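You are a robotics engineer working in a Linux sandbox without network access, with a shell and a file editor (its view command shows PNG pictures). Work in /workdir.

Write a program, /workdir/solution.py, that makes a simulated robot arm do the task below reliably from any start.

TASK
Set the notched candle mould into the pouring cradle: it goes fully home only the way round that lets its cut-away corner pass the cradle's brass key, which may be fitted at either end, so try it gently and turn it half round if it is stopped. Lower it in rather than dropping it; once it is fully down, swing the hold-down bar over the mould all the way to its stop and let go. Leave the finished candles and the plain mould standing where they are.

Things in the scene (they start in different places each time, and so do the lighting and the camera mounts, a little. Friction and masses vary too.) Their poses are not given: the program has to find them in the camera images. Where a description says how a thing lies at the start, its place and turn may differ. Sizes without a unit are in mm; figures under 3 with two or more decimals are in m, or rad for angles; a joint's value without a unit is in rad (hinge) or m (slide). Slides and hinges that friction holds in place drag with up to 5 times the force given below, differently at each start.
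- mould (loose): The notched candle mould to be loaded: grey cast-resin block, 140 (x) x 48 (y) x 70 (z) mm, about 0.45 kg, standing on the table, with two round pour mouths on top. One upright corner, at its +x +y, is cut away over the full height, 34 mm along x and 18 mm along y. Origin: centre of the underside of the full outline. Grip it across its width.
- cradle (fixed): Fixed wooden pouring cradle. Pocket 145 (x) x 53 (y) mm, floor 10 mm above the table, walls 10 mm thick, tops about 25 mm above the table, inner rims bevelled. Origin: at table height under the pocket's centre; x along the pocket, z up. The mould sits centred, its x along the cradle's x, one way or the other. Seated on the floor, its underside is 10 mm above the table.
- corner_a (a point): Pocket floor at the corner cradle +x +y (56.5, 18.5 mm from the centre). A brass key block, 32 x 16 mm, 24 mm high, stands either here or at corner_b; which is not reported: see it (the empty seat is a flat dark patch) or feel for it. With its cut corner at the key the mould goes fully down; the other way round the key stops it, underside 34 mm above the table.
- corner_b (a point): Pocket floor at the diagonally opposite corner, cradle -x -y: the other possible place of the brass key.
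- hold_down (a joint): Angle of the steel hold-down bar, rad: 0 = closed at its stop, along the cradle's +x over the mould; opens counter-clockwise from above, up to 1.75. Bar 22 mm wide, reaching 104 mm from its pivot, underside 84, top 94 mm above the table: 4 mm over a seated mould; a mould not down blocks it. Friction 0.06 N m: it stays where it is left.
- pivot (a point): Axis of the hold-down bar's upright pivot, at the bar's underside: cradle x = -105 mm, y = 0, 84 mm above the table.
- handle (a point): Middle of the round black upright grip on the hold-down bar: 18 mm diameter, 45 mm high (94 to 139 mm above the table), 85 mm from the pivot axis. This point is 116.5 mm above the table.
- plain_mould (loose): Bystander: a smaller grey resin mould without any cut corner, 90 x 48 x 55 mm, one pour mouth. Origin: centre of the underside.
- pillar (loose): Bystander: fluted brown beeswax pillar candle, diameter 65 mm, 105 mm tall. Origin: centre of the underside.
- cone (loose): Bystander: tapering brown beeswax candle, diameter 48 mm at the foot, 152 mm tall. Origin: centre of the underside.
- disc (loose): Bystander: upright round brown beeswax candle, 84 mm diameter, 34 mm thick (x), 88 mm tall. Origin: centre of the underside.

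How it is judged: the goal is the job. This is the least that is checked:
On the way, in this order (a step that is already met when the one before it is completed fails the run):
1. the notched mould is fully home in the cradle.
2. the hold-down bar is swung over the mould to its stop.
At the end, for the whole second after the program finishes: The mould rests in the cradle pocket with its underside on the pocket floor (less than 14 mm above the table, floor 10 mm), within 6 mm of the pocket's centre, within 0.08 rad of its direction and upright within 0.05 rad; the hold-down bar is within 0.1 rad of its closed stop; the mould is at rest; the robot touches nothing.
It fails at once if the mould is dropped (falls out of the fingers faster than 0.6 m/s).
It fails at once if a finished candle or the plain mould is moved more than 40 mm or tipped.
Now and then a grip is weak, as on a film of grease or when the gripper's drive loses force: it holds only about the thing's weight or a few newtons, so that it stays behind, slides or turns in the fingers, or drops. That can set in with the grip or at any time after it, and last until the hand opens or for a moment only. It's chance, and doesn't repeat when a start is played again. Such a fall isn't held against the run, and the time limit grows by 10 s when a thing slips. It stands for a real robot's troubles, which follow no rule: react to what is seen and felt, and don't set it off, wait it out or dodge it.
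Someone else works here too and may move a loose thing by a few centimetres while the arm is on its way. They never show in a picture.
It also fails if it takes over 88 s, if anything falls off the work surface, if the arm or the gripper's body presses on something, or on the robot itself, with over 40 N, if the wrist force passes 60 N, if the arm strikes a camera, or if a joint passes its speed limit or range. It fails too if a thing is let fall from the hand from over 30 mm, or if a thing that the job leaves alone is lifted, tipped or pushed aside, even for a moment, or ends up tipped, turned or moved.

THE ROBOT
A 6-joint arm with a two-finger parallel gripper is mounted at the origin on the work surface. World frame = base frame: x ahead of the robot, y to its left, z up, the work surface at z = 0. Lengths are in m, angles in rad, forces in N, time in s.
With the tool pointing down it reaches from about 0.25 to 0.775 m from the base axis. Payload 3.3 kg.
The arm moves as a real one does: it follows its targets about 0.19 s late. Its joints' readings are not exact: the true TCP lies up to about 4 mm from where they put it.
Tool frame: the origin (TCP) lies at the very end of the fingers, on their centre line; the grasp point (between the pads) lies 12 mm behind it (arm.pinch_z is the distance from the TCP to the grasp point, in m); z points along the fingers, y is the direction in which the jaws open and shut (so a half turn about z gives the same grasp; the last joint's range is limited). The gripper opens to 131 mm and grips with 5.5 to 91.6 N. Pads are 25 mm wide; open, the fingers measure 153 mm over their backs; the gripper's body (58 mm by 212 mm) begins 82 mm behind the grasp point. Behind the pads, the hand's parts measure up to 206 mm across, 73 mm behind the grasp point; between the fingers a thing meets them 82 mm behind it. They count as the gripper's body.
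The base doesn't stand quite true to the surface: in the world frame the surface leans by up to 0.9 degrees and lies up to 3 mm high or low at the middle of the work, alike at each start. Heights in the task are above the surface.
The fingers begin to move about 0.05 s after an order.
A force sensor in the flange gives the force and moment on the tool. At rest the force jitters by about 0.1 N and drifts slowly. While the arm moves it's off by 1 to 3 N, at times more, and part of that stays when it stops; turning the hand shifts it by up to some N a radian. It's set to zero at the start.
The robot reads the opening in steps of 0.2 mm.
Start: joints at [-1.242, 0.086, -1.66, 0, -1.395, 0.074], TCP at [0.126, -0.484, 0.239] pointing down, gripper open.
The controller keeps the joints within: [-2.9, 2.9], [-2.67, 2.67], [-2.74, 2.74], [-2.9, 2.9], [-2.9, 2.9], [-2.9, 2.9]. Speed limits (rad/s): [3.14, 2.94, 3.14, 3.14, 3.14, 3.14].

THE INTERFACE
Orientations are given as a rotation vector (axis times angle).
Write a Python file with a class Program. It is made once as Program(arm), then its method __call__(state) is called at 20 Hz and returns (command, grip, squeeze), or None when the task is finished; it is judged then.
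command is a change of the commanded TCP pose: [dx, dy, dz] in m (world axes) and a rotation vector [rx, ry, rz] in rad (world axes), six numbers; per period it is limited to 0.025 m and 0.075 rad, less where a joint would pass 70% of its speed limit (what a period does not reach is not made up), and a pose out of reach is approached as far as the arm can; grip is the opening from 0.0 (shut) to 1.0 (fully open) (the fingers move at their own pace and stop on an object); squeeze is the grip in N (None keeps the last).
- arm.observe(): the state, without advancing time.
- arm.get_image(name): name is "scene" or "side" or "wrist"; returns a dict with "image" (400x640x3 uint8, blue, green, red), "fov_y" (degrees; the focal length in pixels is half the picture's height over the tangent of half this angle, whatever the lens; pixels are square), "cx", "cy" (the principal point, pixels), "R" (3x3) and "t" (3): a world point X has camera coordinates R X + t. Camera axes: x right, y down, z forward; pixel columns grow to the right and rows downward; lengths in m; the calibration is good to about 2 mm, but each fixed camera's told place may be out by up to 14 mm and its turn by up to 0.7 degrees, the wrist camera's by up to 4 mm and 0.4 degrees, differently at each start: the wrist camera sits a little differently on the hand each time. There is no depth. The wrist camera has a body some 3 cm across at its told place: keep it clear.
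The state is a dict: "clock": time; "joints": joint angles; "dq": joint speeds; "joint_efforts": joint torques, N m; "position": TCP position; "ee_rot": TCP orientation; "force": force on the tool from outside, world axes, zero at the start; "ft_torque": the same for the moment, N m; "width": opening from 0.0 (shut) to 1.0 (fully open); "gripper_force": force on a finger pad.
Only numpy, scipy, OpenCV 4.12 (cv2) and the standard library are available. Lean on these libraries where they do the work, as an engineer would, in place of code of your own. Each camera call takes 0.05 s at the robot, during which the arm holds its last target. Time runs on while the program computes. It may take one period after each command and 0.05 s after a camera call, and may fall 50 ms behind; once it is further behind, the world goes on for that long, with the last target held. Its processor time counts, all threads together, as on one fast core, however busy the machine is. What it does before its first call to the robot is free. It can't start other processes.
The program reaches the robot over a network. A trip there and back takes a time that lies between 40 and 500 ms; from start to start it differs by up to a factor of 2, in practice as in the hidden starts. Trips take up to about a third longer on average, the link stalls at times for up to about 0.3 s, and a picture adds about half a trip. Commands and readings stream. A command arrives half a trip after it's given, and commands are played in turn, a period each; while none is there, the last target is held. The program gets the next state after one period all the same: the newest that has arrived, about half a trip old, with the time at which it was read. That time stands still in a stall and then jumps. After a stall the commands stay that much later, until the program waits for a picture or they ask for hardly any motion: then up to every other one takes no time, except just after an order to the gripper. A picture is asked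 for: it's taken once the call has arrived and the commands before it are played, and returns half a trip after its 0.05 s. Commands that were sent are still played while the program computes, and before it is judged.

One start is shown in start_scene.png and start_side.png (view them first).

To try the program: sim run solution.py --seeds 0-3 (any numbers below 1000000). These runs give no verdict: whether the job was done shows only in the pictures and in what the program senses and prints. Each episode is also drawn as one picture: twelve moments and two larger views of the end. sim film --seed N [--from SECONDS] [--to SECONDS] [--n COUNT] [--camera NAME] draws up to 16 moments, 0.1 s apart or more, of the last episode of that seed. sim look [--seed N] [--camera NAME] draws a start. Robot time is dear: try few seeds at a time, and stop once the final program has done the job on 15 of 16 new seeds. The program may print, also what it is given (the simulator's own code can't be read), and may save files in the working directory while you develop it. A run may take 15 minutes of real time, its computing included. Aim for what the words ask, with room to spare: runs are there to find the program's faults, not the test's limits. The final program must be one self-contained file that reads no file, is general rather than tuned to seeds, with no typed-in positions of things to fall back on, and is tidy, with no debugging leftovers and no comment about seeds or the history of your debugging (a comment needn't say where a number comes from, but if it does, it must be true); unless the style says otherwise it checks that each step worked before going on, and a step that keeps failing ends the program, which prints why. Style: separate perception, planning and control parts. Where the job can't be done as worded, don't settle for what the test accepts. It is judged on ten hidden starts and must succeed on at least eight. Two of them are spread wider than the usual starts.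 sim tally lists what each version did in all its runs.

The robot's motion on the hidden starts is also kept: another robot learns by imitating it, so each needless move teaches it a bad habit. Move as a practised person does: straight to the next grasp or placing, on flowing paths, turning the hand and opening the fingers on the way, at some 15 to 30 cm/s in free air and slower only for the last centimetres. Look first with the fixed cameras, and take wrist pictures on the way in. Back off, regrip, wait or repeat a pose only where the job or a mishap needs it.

View /workdir/start_scene.png

View /workdir/start_side.png

```bash
cd /workdir; ls -la; sim --help; sim run --help; sim look --help; sim film --help; nproc; python3 -c "import scipy,numpy,cv2,sys;print(sys.version,scipy.__version__,numpy.__version__,cv2.__version__)"
```

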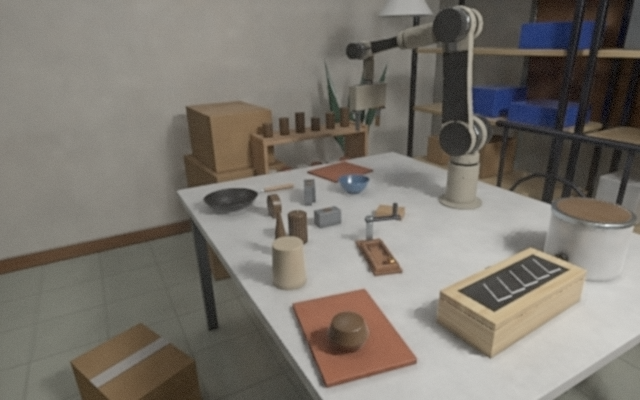

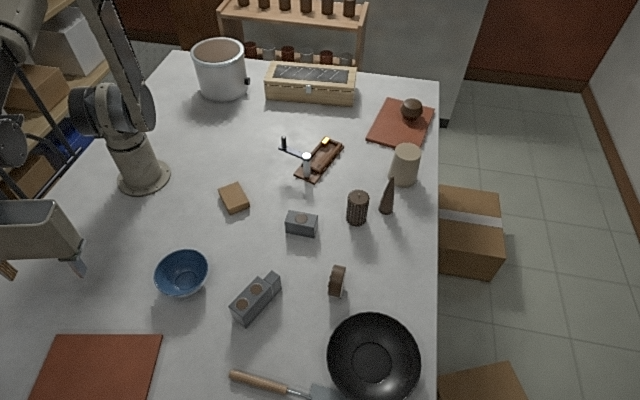

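```text
total 720
drwxr-xr-x  3 agent agent   4096 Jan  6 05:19 .
drwxr-xr-x 23 root  root    4096 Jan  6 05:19 ..
drwxr-xr-x  2 agent agent   4096 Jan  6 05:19 pics
-rw-r--r--  1 agent agent 341981 Jan  1  1970 start_scene.png
-rw-r--r--  1 agent agent 377216 Jan  1  1970 start_side.png
usage: sim [-h] {run,look,film,tally} ...

positional arguments:
  {run,look,film,tally}

options:
  -h, --help            show this help message and exit
usage: sim run [-h] [--seeds SEEDS] [--film] program

positional arguments:
  program

options:
  -h, --help     show this help message and exit
  --seeds SEEDS
  --film
usage: sim look [-h] [--seed SEED] [--camera CAMERA]

options:
  -h, --help       show this help message and exit
  --seed SEED
  --camera CAMERA
usage: sim film [-h] [--seed SEED] [--from START] [--to STOP] [--n N]
                [--camera CAMERA]

options:
  -h, --help       show this help message and exit
  --seed SEED
  --from START
  --to STOP
  --n N
  --camera CAMERA
4
3.13.15 (main, Aug  5 2026, 12:25:43) [GCC 15.3.0] 1.16.1 2.3.5 4.12.0
```

```bash
cd /workdir; for s in 1 2 3 4; do sim look --seed $s --camera side; done; sim look --seed 1 --camera wrist; sim look --seed 1; ls pics; sim tally
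```

```text
picture: /workdir/pics/look_1.png
picture: /workdir/pics/look_2.png
picture: /workdir/pics/look_3.png
picture: /workdir/pics/look_4.png
picture: /workdir/pics/look_5.png
picture: /workdir/pics/look_6.png
look_1.png
look_2.png
look_3.png
look_4.png
look_5.png
look_6.png
no runs yet
```

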